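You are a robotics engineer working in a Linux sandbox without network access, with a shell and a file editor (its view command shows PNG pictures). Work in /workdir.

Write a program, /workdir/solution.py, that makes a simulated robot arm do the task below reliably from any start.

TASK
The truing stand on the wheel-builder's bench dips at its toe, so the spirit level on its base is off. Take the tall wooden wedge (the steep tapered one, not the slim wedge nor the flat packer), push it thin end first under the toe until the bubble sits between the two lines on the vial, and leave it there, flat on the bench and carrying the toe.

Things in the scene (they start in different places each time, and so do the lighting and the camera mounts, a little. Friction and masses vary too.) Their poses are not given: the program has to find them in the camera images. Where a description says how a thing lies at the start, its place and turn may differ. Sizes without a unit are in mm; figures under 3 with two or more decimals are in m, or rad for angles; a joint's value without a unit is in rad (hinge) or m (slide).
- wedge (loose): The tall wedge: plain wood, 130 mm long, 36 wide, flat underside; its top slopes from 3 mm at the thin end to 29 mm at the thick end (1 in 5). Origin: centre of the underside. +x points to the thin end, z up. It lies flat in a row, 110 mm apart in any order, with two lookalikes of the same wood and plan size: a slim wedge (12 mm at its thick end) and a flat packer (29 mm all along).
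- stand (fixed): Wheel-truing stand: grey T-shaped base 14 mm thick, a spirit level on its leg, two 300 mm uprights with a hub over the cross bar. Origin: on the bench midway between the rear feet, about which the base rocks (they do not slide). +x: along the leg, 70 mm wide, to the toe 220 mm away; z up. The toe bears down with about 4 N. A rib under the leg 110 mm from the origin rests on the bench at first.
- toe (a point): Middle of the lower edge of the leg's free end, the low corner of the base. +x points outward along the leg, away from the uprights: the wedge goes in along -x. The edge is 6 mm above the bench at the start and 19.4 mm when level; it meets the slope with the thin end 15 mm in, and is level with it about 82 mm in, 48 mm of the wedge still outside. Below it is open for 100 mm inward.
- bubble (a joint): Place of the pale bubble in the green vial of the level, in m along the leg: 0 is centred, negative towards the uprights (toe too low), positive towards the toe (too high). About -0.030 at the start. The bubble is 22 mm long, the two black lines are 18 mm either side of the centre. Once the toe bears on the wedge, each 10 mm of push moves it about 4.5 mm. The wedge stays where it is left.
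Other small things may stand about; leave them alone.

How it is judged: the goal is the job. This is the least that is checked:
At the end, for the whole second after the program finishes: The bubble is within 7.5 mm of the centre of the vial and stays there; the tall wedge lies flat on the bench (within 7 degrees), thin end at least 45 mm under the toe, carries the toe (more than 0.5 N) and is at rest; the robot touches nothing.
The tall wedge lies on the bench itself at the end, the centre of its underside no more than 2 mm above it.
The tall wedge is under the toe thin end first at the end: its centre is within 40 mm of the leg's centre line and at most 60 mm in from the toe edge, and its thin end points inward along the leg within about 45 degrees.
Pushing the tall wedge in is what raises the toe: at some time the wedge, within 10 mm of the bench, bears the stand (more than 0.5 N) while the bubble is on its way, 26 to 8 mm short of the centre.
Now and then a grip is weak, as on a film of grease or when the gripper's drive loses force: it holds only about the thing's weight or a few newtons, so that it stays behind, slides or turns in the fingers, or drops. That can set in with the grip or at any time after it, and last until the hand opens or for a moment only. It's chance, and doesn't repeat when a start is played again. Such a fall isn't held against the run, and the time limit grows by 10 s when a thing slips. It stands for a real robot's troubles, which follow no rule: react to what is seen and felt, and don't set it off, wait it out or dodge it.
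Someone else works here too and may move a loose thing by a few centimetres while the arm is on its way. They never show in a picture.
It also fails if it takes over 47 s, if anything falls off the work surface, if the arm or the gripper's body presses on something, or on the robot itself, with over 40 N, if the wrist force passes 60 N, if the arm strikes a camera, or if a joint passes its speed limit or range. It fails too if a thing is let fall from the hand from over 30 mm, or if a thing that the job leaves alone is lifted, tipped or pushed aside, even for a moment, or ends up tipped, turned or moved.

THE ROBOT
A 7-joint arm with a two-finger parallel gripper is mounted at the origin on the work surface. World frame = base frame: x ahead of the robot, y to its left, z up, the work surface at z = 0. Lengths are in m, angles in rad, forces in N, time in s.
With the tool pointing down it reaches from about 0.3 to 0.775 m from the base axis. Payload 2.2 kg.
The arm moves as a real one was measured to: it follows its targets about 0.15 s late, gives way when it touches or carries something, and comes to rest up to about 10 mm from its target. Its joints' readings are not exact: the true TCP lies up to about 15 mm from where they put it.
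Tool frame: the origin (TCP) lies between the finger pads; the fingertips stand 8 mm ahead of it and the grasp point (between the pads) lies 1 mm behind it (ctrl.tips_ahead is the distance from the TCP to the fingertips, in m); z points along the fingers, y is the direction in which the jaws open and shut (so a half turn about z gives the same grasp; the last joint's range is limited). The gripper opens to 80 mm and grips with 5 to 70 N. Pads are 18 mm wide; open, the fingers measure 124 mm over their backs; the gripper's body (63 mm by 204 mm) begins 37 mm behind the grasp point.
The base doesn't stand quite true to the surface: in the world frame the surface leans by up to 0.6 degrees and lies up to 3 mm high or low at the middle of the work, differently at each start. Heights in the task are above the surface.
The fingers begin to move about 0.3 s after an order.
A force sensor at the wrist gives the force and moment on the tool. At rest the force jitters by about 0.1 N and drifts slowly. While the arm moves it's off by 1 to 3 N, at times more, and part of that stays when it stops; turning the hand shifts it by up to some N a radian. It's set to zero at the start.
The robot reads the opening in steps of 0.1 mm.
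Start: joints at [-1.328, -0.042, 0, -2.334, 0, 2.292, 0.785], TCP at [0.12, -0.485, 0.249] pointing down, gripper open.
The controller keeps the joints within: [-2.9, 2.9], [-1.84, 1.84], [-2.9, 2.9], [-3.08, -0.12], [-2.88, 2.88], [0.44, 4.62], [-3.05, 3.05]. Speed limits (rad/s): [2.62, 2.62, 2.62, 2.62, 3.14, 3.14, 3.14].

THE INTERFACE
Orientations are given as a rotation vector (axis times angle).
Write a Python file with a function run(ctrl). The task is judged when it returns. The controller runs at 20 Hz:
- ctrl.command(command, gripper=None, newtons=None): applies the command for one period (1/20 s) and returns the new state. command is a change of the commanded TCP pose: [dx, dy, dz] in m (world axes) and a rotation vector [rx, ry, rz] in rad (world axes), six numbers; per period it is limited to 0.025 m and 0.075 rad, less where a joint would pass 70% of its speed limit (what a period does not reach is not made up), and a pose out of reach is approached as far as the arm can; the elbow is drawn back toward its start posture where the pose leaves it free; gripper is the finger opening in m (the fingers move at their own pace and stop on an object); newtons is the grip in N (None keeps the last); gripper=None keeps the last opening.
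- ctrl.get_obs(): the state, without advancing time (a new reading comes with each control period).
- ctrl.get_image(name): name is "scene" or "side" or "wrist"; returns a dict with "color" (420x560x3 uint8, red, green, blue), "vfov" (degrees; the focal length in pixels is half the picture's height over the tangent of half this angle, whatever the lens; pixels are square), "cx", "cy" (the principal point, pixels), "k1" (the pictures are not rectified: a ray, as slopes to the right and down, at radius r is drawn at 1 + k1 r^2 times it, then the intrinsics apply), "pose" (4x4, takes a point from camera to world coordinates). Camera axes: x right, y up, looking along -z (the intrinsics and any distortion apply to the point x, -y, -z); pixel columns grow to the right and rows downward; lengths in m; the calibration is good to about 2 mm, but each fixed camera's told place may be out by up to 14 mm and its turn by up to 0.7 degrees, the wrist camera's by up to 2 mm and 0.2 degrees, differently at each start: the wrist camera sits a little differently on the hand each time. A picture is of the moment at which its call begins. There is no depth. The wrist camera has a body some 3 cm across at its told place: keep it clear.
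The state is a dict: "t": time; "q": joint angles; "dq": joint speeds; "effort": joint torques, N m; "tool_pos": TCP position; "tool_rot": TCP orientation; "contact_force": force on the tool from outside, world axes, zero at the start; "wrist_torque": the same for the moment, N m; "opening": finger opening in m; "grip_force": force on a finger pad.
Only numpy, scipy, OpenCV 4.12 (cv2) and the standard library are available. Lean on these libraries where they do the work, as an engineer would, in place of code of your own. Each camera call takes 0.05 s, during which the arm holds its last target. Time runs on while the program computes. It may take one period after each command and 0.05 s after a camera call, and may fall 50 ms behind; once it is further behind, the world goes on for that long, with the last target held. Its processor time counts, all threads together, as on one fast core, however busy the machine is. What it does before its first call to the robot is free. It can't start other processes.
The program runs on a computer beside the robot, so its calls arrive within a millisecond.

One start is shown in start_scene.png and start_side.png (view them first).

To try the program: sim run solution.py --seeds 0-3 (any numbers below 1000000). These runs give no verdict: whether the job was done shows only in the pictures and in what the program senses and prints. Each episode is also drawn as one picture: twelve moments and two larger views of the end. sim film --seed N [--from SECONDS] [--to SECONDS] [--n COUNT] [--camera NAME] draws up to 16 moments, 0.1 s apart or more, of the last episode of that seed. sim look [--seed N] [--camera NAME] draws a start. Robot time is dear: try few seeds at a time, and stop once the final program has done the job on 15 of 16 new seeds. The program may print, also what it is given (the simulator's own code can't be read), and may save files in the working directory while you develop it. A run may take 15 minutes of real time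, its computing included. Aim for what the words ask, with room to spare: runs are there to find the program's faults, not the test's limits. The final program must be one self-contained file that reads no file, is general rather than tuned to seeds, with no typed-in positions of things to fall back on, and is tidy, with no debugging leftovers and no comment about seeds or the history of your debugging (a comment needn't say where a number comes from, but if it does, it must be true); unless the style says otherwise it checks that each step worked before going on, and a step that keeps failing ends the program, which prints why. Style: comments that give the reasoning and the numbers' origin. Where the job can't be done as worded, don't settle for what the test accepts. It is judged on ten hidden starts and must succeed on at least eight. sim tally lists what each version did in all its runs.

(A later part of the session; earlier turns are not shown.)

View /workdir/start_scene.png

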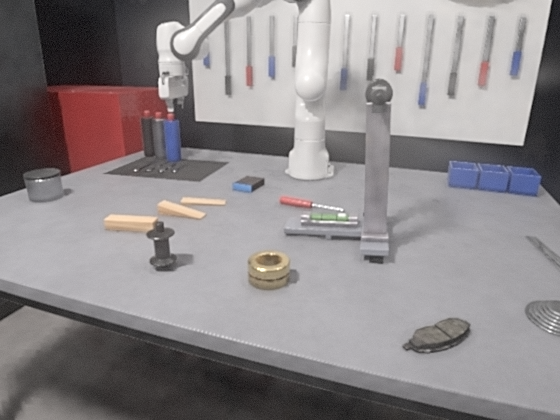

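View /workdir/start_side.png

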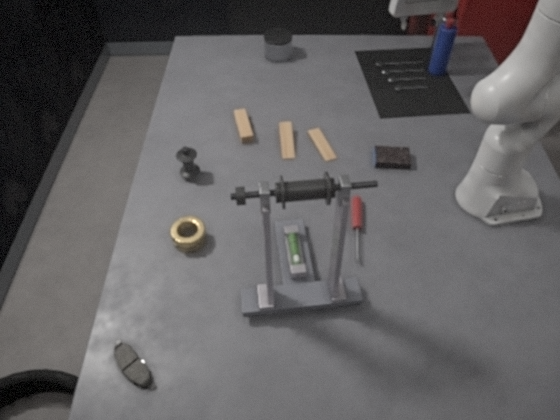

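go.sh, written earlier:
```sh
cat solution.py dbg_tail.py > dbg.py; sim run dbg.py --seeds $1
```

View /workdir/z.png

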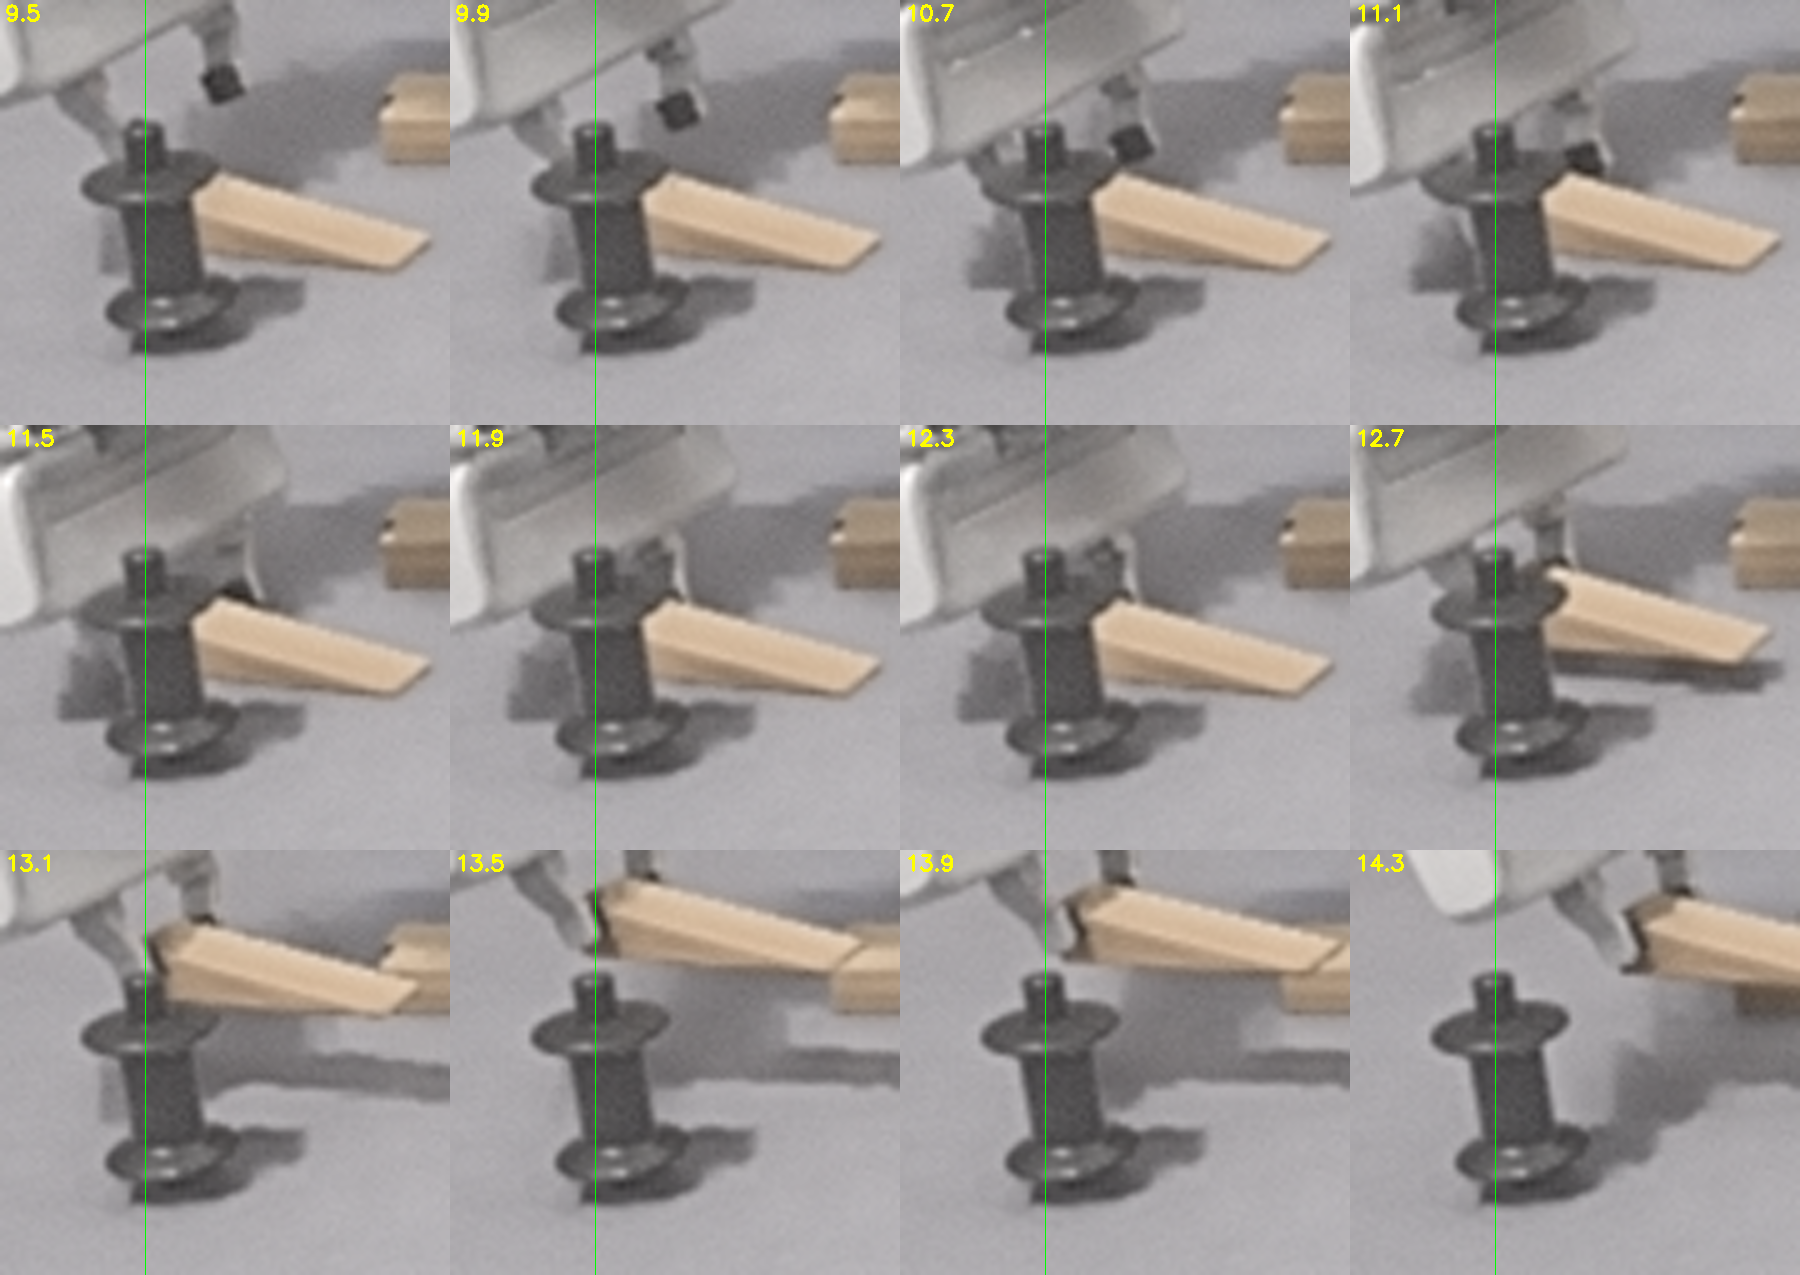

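```bash
cd /workdir && python3 - <<'E'
import cv2,numpy as np
def ov(f,sl,k):
    a=cv2.imread(f); A,B=[cv2.resize(a[:,x:x+600][sl],None,fx=k,fy=k,interpolation=cv2.INTER_CUBIC) for x in (0,600)]
    def hp(i):
        g=np.log(cv2.cvtColor(i,cv2.COLOR_BGR2GRAY).astype(np.float32)+25); return cv2.GaussianBlur(g,(0,0),.7*k)-cv2.GaussianBlur(g,(0,0),2*k)
    x,y=hp(A),hp(B); o=np.clip(128+800*np.dstack([y,y,x]),0,255).astype(np.uint8); cv2.putText(o,f[-8:-4],(5,20),0,.7,(0,255,255),2); return o
for name,pre,sl,k in (('a1.png','s',np.s_[30:420,100:600],1.05),('a2.png','',np.s_[180:270,150:400],2.1)):
    R=[ov(f'ends/{pre}{s}.png',sl,k) for s in range(4000,4016)]
    cv2.imwrite(name,np.vstack([np.hstack(R[i:i+4]) for i in range(0,16,4)]))
E
```

View /workdir/a1.png

View /workdir/a2.png

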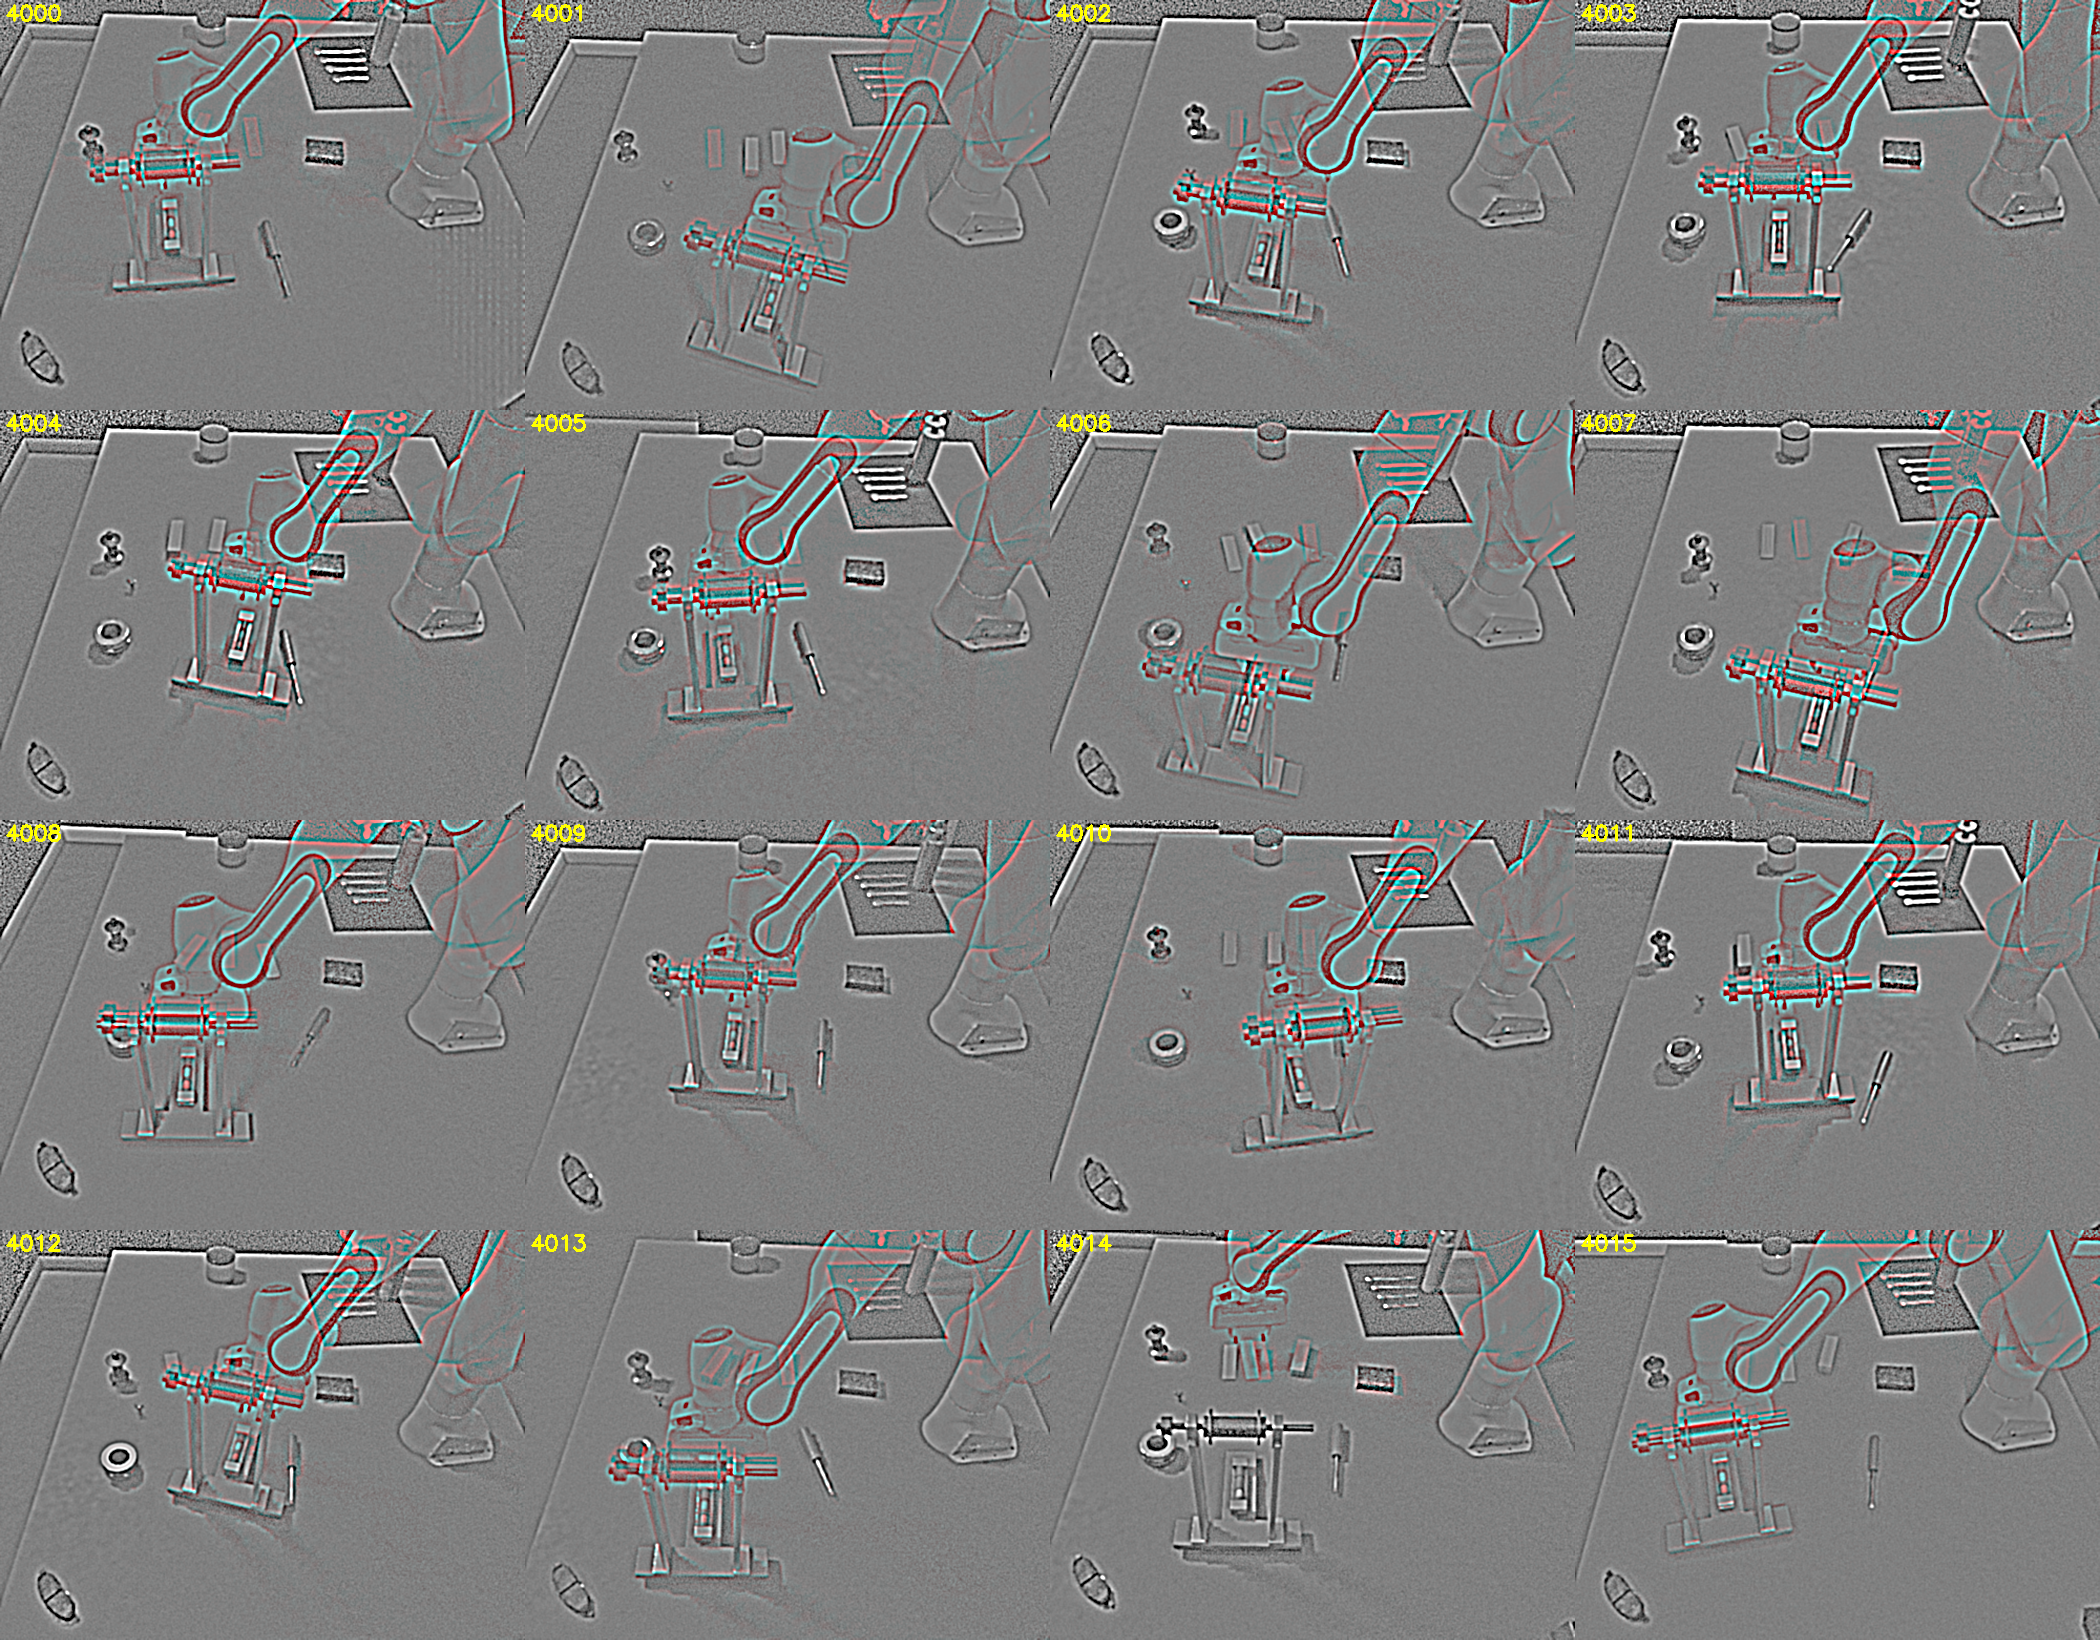

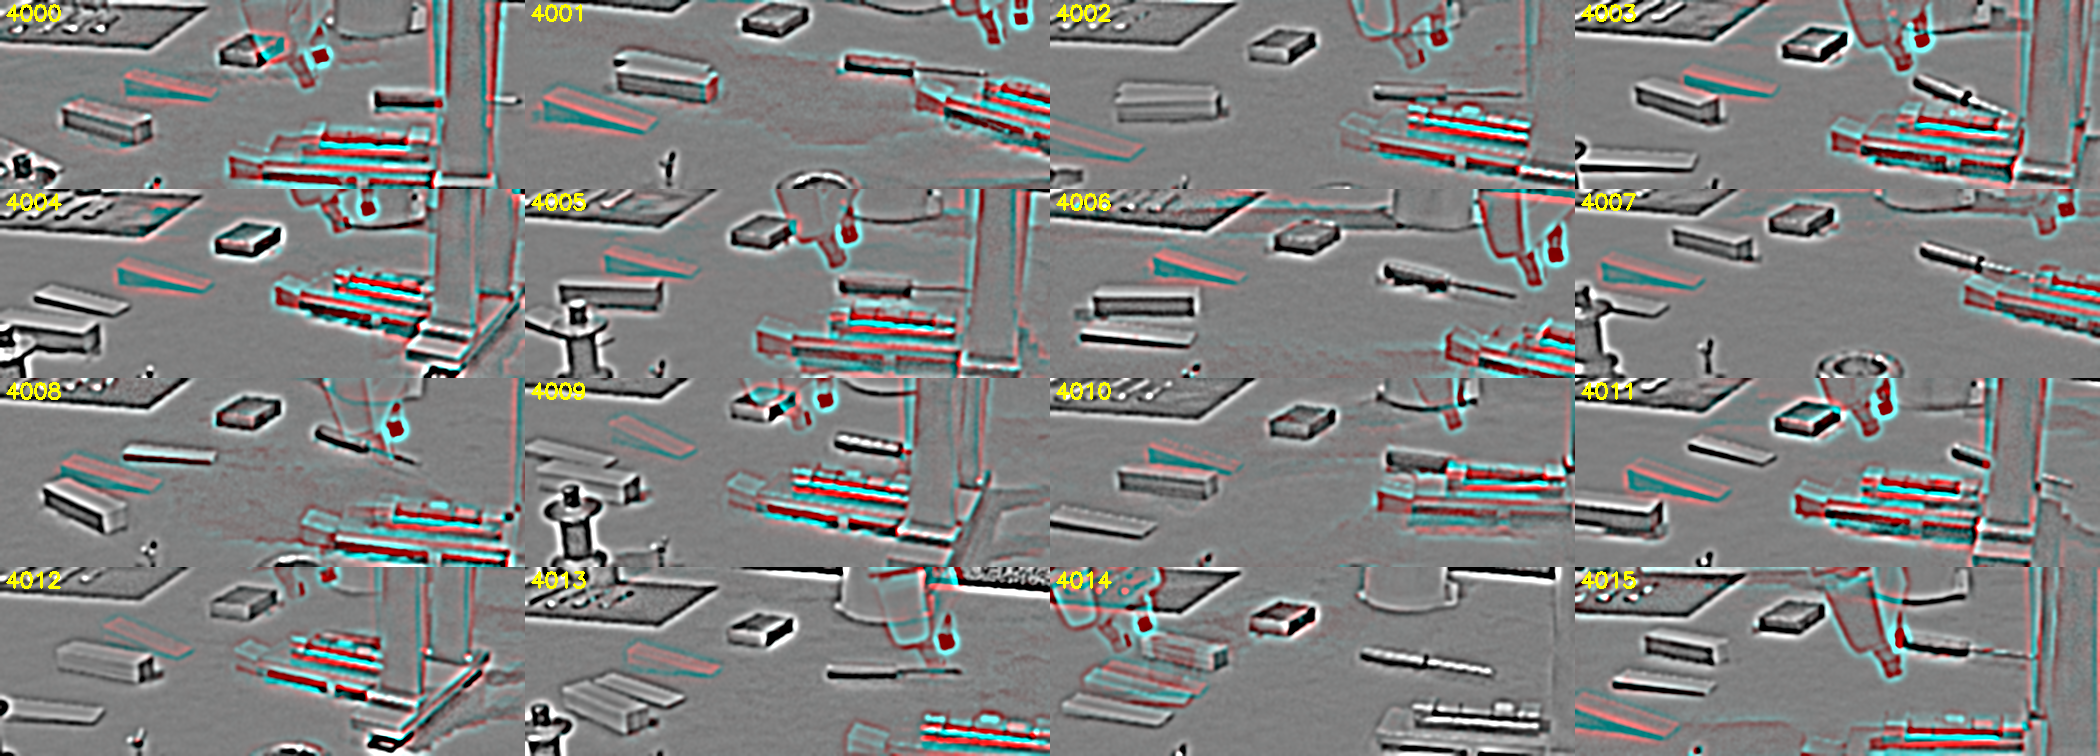

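```bash
cd /workdir && sh go.sh 4001 | cut -c1-200; sim tally | tail -2; ls d | grep r02
```

```text
seed 4001: ran (26.81 s, 0.26 s of it while the program computed)
  peaks (forces smoothed over 0.04 s; joint_speed as a share of its limit): {'wrist_N': 7.41, 'joint_speed': 0.45}
  printed:
      3.9 find_stand [0.4494 0.1899 0.0637 1.3297]
          naming 3 159.9 211.7
      7.3 survey ({'slim': array([ 0.4531, -0.2336,  0.0032,  1.629 ]), 'tall': array([ 0.6349, -0.2081,  0.0042,  1.6805]), 'packer': array([ 0.5283, -0.1802,  0.0059,  1.6156])}, [array([ 0.8392, -0
      12.6 grip ('open', 0.066, 'back', 0.041, 'hand', array([ 0.641 , -0.2482,  0.0208,  1.6789,  0.2992]), 'room', (np.float64(0.035), np.float64(0.1319), array([-0.015,  0.   ,  0.   ])))
          band 1.0
          band 1.0
      19.2 set_down 
      19.2 carry [-0.0147 -0.0011 -0.0024]
      22.3 slide [ 0.0854 -0.0004 -0.0005]
      24.5 let_go 
      25.5 read_bubble 
    At 25.5 s the bubble is -1.1 mm from the centre.
    Done: the stand is level.
      saved d/r029_2545.pkl
seed 4001 drawn, picture: /workdir/pics/film_122_4001.png
1 run
version 24, dbg.py: 4 runs, on seeds 3005,4001,4014; peak wrist force 8 N, highest fall 0 mm, largest shift of a thing to be left alone 0 mm
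version 25, solution.py as it stands: 16 runs, on seeds 4000-4015; peak wrist force 10 N, highest fall 0 mm, largest shift of a thing to be left alone 4 mm
r020_3078.pkl
r021_2095.pkl
r022_4226.pkl
r023_3196.pkl
r024_1465.pkl
r025_3290.pkl
r026_2410.pkl
r027_4326.pkl
r028_1223.pkl
r029_2545.pkl
```

```bash
cd /workdir && cp $(sim film --seed 4010 --from 9 --to 24 --n 16 --camera wrist | awk '{print $NF}') a1.png; cp $(sim film --seed 4008 --from 9 --to 31.5 --n 16 --camera wrist | awk '{print $NF}') a2.png; python3 -c "
import cv2,numpy as np
cv2.imwrite('z.png',np.hstack([cv2.imread('a1.png'),cv2.imread('a2.png')]))"
```

View /workdir/z.png

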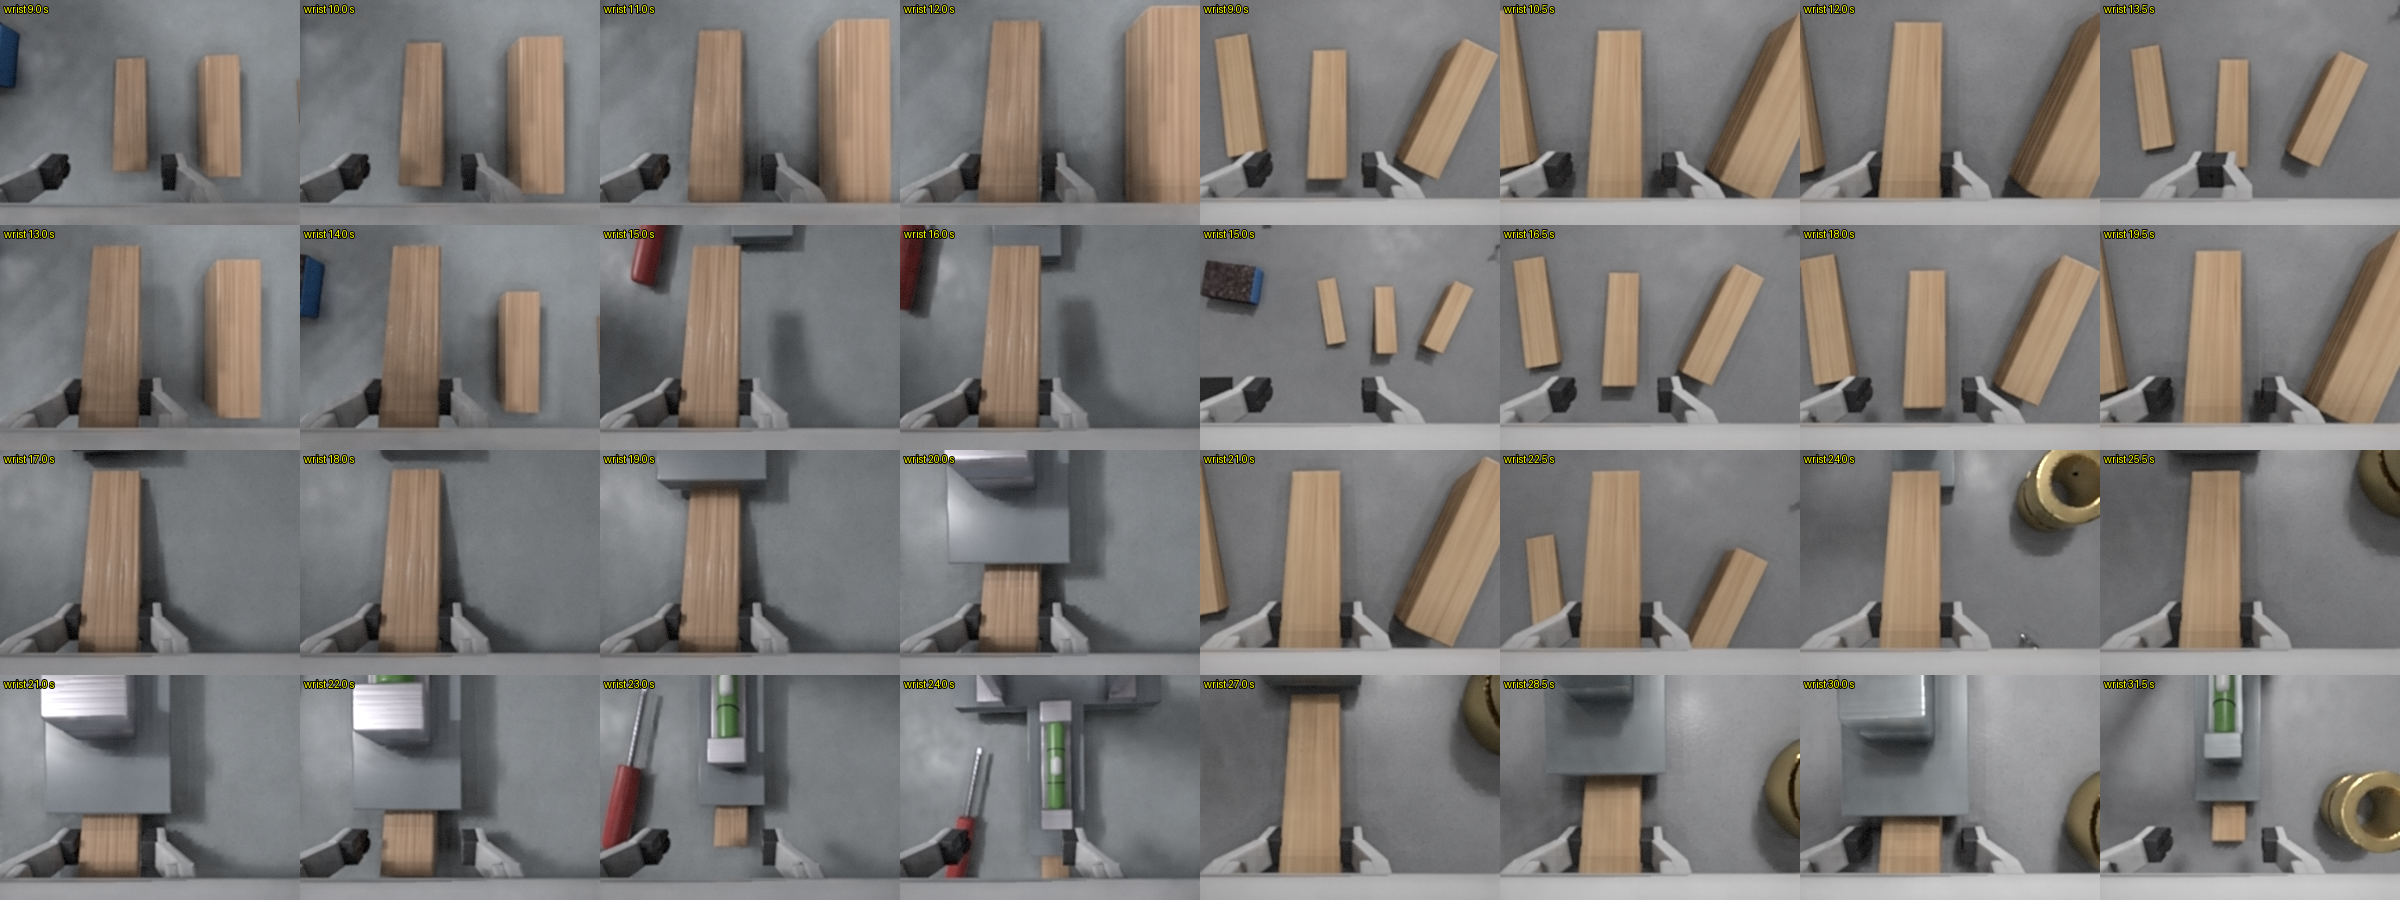

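```bash
cd /workdir && python3 - <<'E'
import subprocess,cv2,numpy as np
R=[]
for s in (4000,4002,4003,4004,4005,4006,4007,4009,4011,4012,4013,4015):
    f=subprocess.run(f'sim film --seed {s} --from 8.5 --to 22.5 --n 8 --camera wrist'.split(),capture_output=True,text=True).stdout.split()[-1]
    a=cv2.imread(f); h=a.shape[0]//2; r=np.hstack([a[:h],a[h:]]); r=cv2.resize(r,(1920,int(r.shape[0]*1920/r.shape[1]))); cv2.putText(r,str(s),(5,45),0,.7,(0,255,255),2); R.append(r)
cv2.imwrite('z.png',np.vstack(R))
E
```

View /workdir/z.png

```text
read_image /workdir/z.png failed: ret.returncode=1, ret.stderr=b'convert: the picture is 1920x4320 pixels; each side may be at most 4096\n'
```

```bash
cd /workdir && python3 - <<'E'
import cv2,numpy as np
a=cv2.imread('z.png'); cv2.imwrite('a1.png',a[:2160]); cv2.imwrite('a2.png',a[2160:])
E
```

View /workdir/a1.png

View /workdir/a2.png

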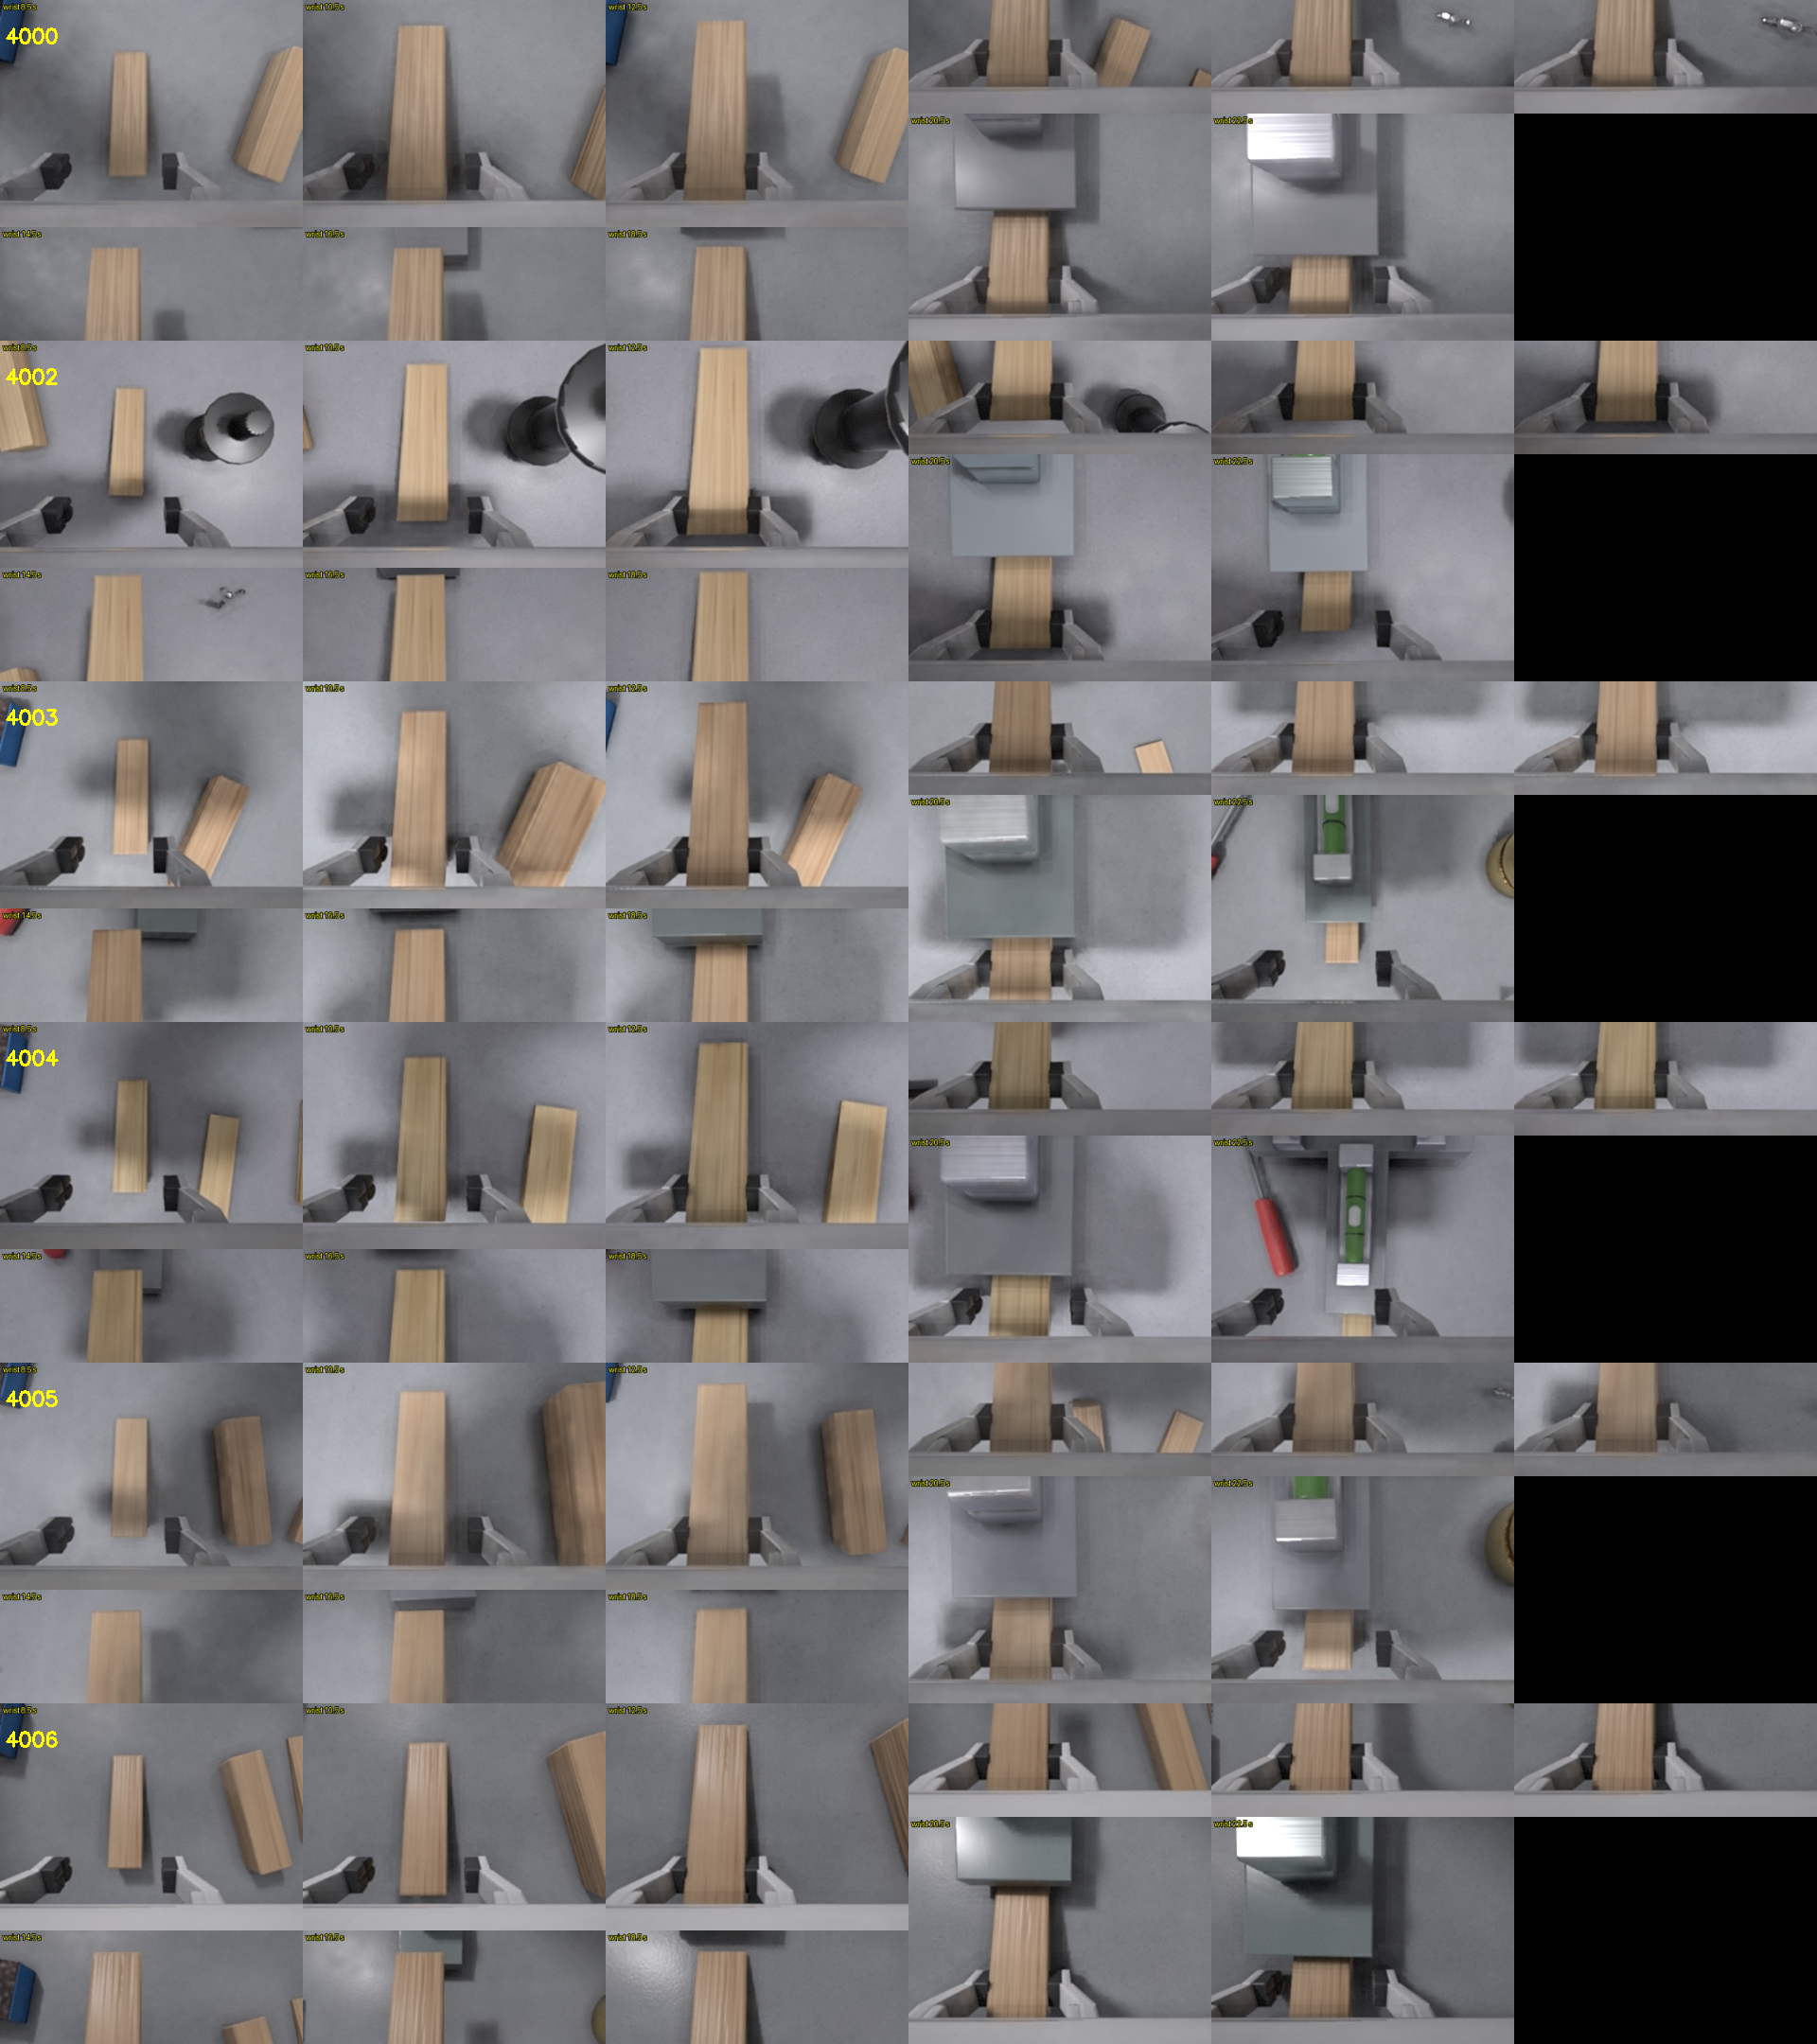

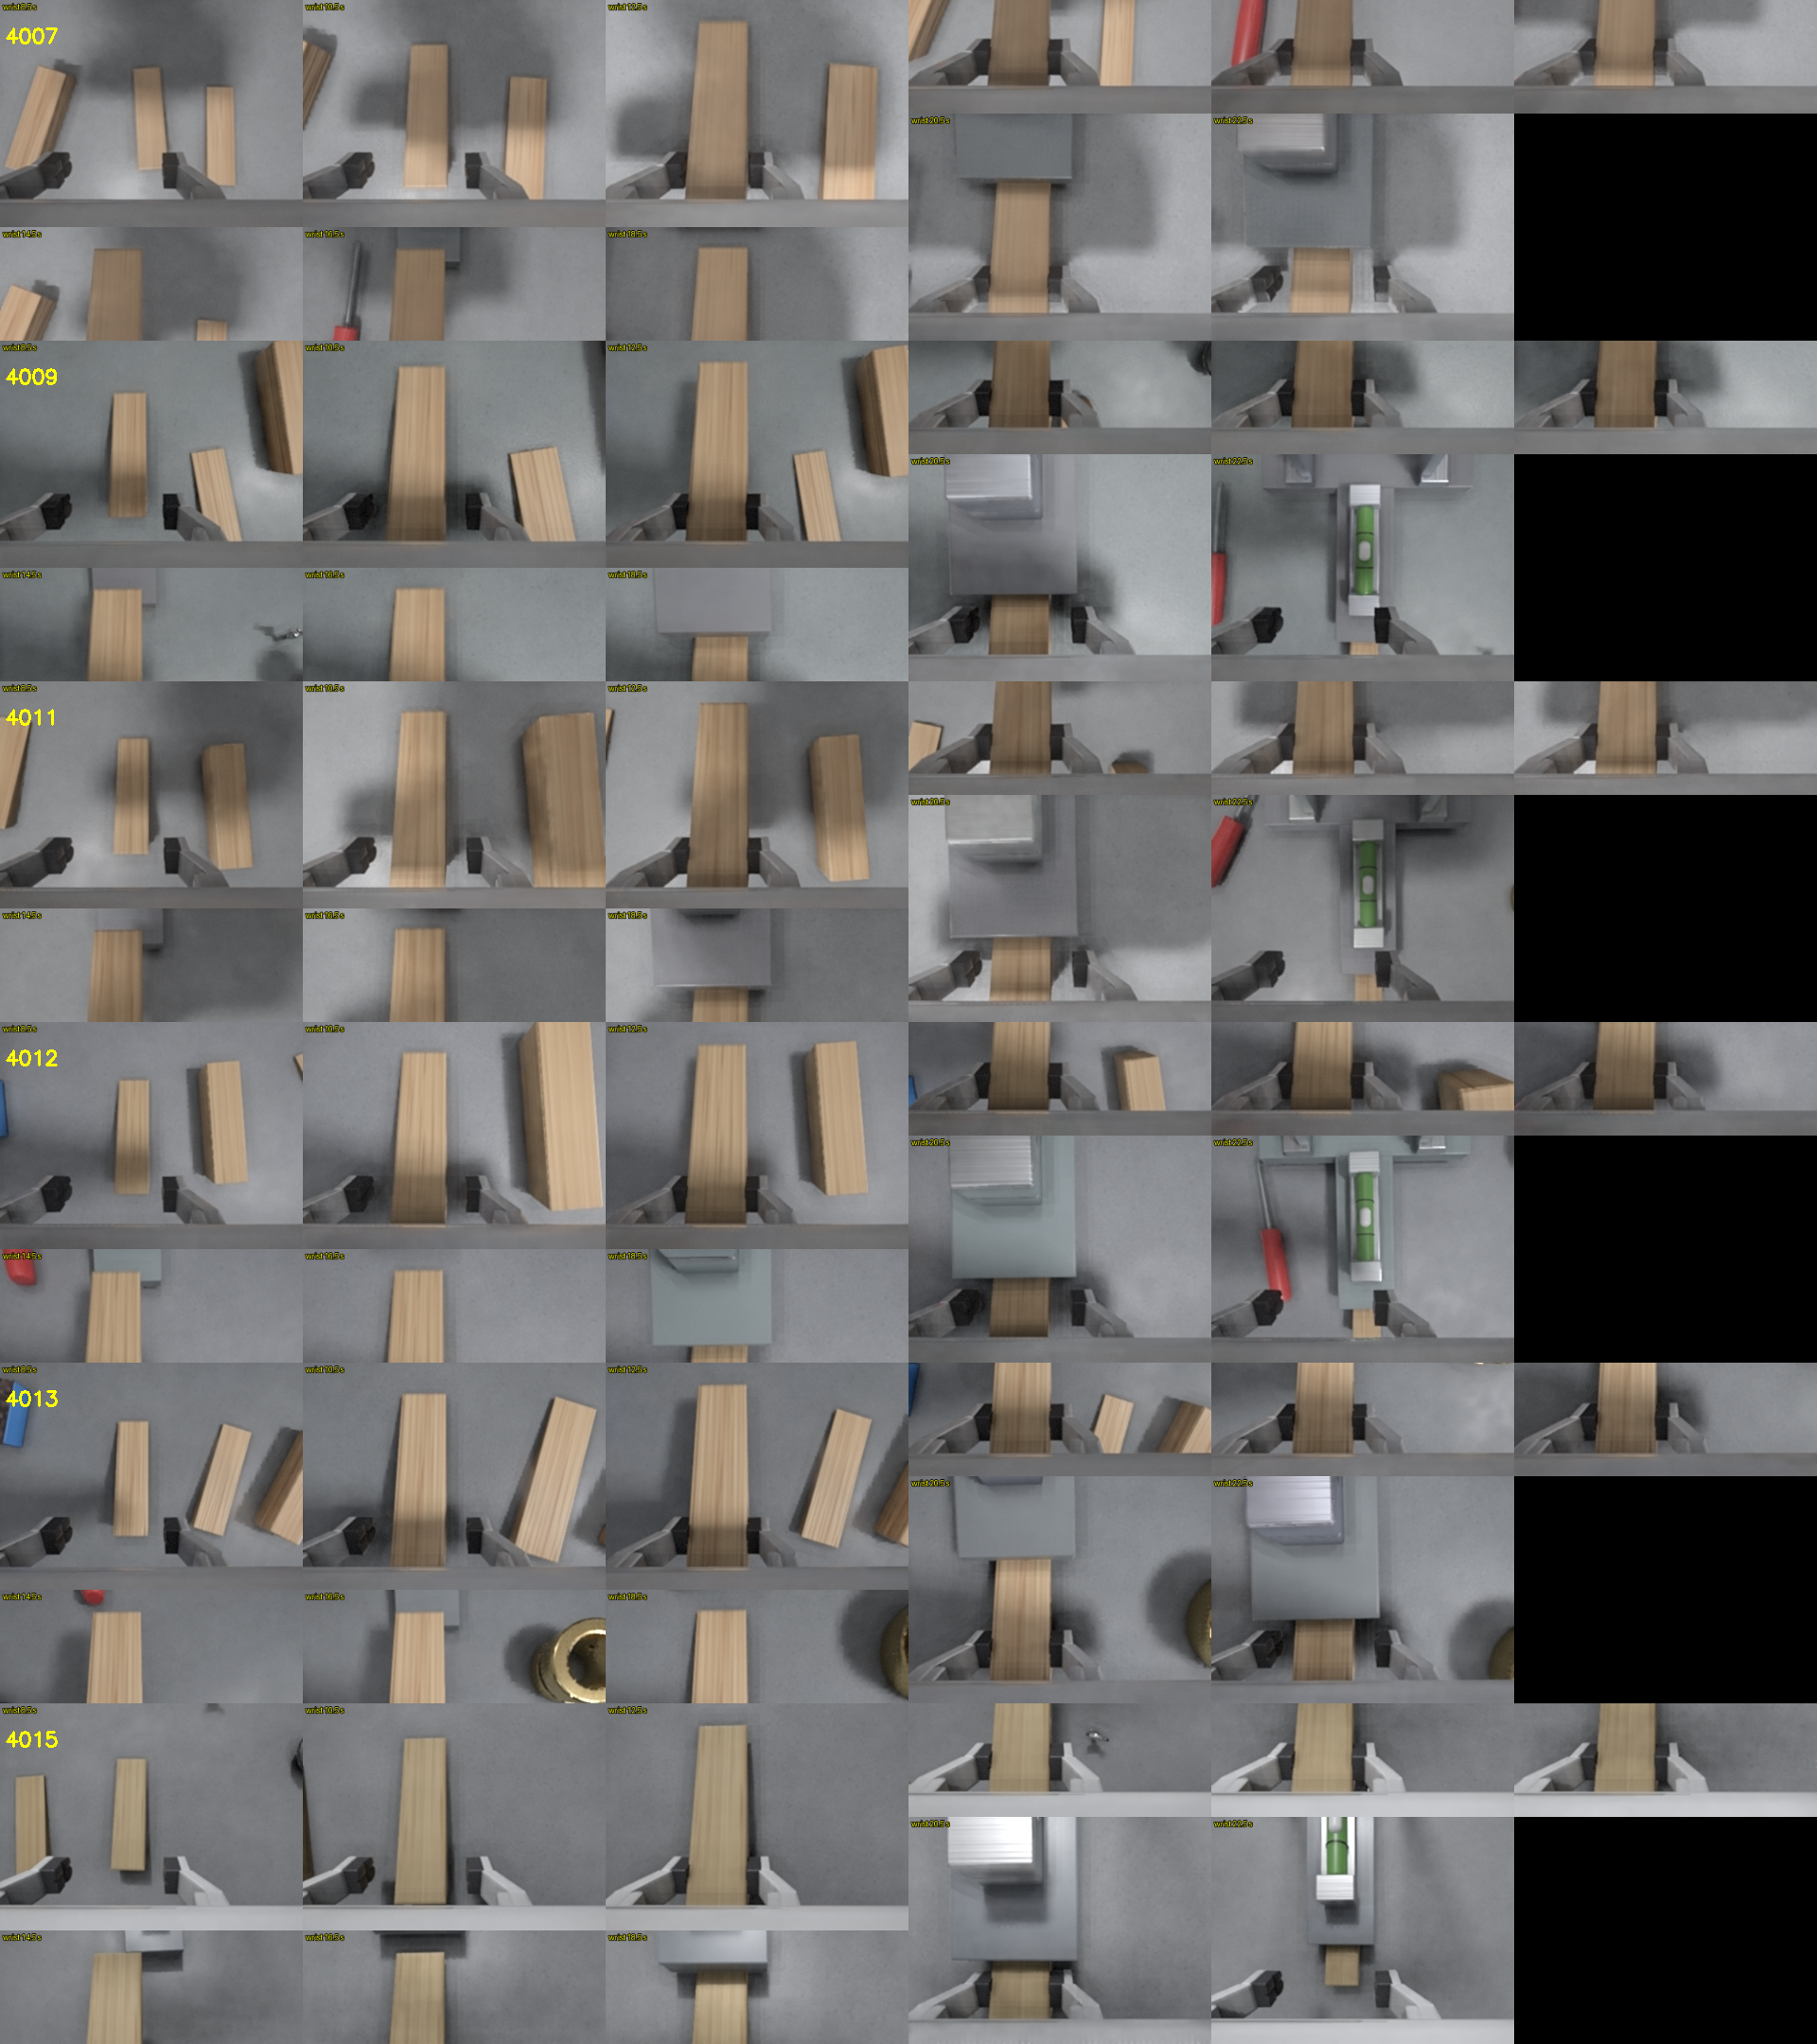

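```bash
cd /workdir && cp $(sim film --seed 4015 --from 14.4 --to 18.8 --n 12 --camera wrist | awk '{print $NF}') a2.png; python3 - <<'E'
import cv2,numpy as np
a=cv2.imread('ends/4015.png')
z=np.hstack([cv2.resize(a[255:295,x+175:x+235],None,fx=10,fy=10,interpolation=cv2.INTER_CUBIC) for x in (0,600)])
for x in range(0,1200,100): cv2.line(z,(x,0),(x,400),(0,255,0),1)
cv2.imwrite('z.png',np.vstack([z,cv2.imread('a2.png')]))
E
sh go.sh 4015 | cut -c1-200; sim tally | tail -2
```

View /workdir/z.png

```text
seed 4015: ran (24.67 s, 0.28 s of it while the program computed)
  peaks (forces smoothed over 0.04 s; joint_speed as a share of its limit): {'wrist_N': 7.63, 'joint_speed': 0.39}
  printed:
      3.6 find_stand [0.6866 0.0927 0.0637 1.7635]
          naming 3 51.6 182.5
      6.7 survey ({'tall': array([ 0.6422, -0.2023,  0.0012,  1.5529]), 'packer': array([ 0.3992, -0.2516,  0.0032,  4.4915]), 'slim': array([ 0.5157, -0.2214,  0.0041,  1.6417])}, [array([ 0.2909, -0
      11.8 grip ('open', 0.066, 'back', 0.041, 'hand', array([ 0.6427, -0.2414,  0.0221,  1.5328,  0.2983]), 'room', (np.float64(0.0481), np.float64(0.143), array([-0.015,  0.   ,  0.   ])))
          band 1.0
          band 1.0
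      17.0 set_down 
      17.0 carry [-0.0154  0.0001  0.003 ]
      20.2 slide [0.0861 0.0002 0.0003]
      22.3 let_go 
      23.3 read_bubble 
    At 23.3 s the bubble is +0.4 mm from the centre.
    Done: the stand is level.
      saved d/r030_2332.pkl
seed 4015 drawn, picture: /workdir/pics/film_123_4015.png
1 run
version 24, dbg.py: 5 runs, on seeds 3005,4001,4014-4015; peak wrist force 8 N, highest fall 0 mm, largest shift of a thing to be left alone 3 mm
version 25, solution.py as it stands: 16 runs, on seeds 4000-4015; peak wrist force 10 N, highest fall 0 mm, largest shift of a thing to be left alone 4 mm
```

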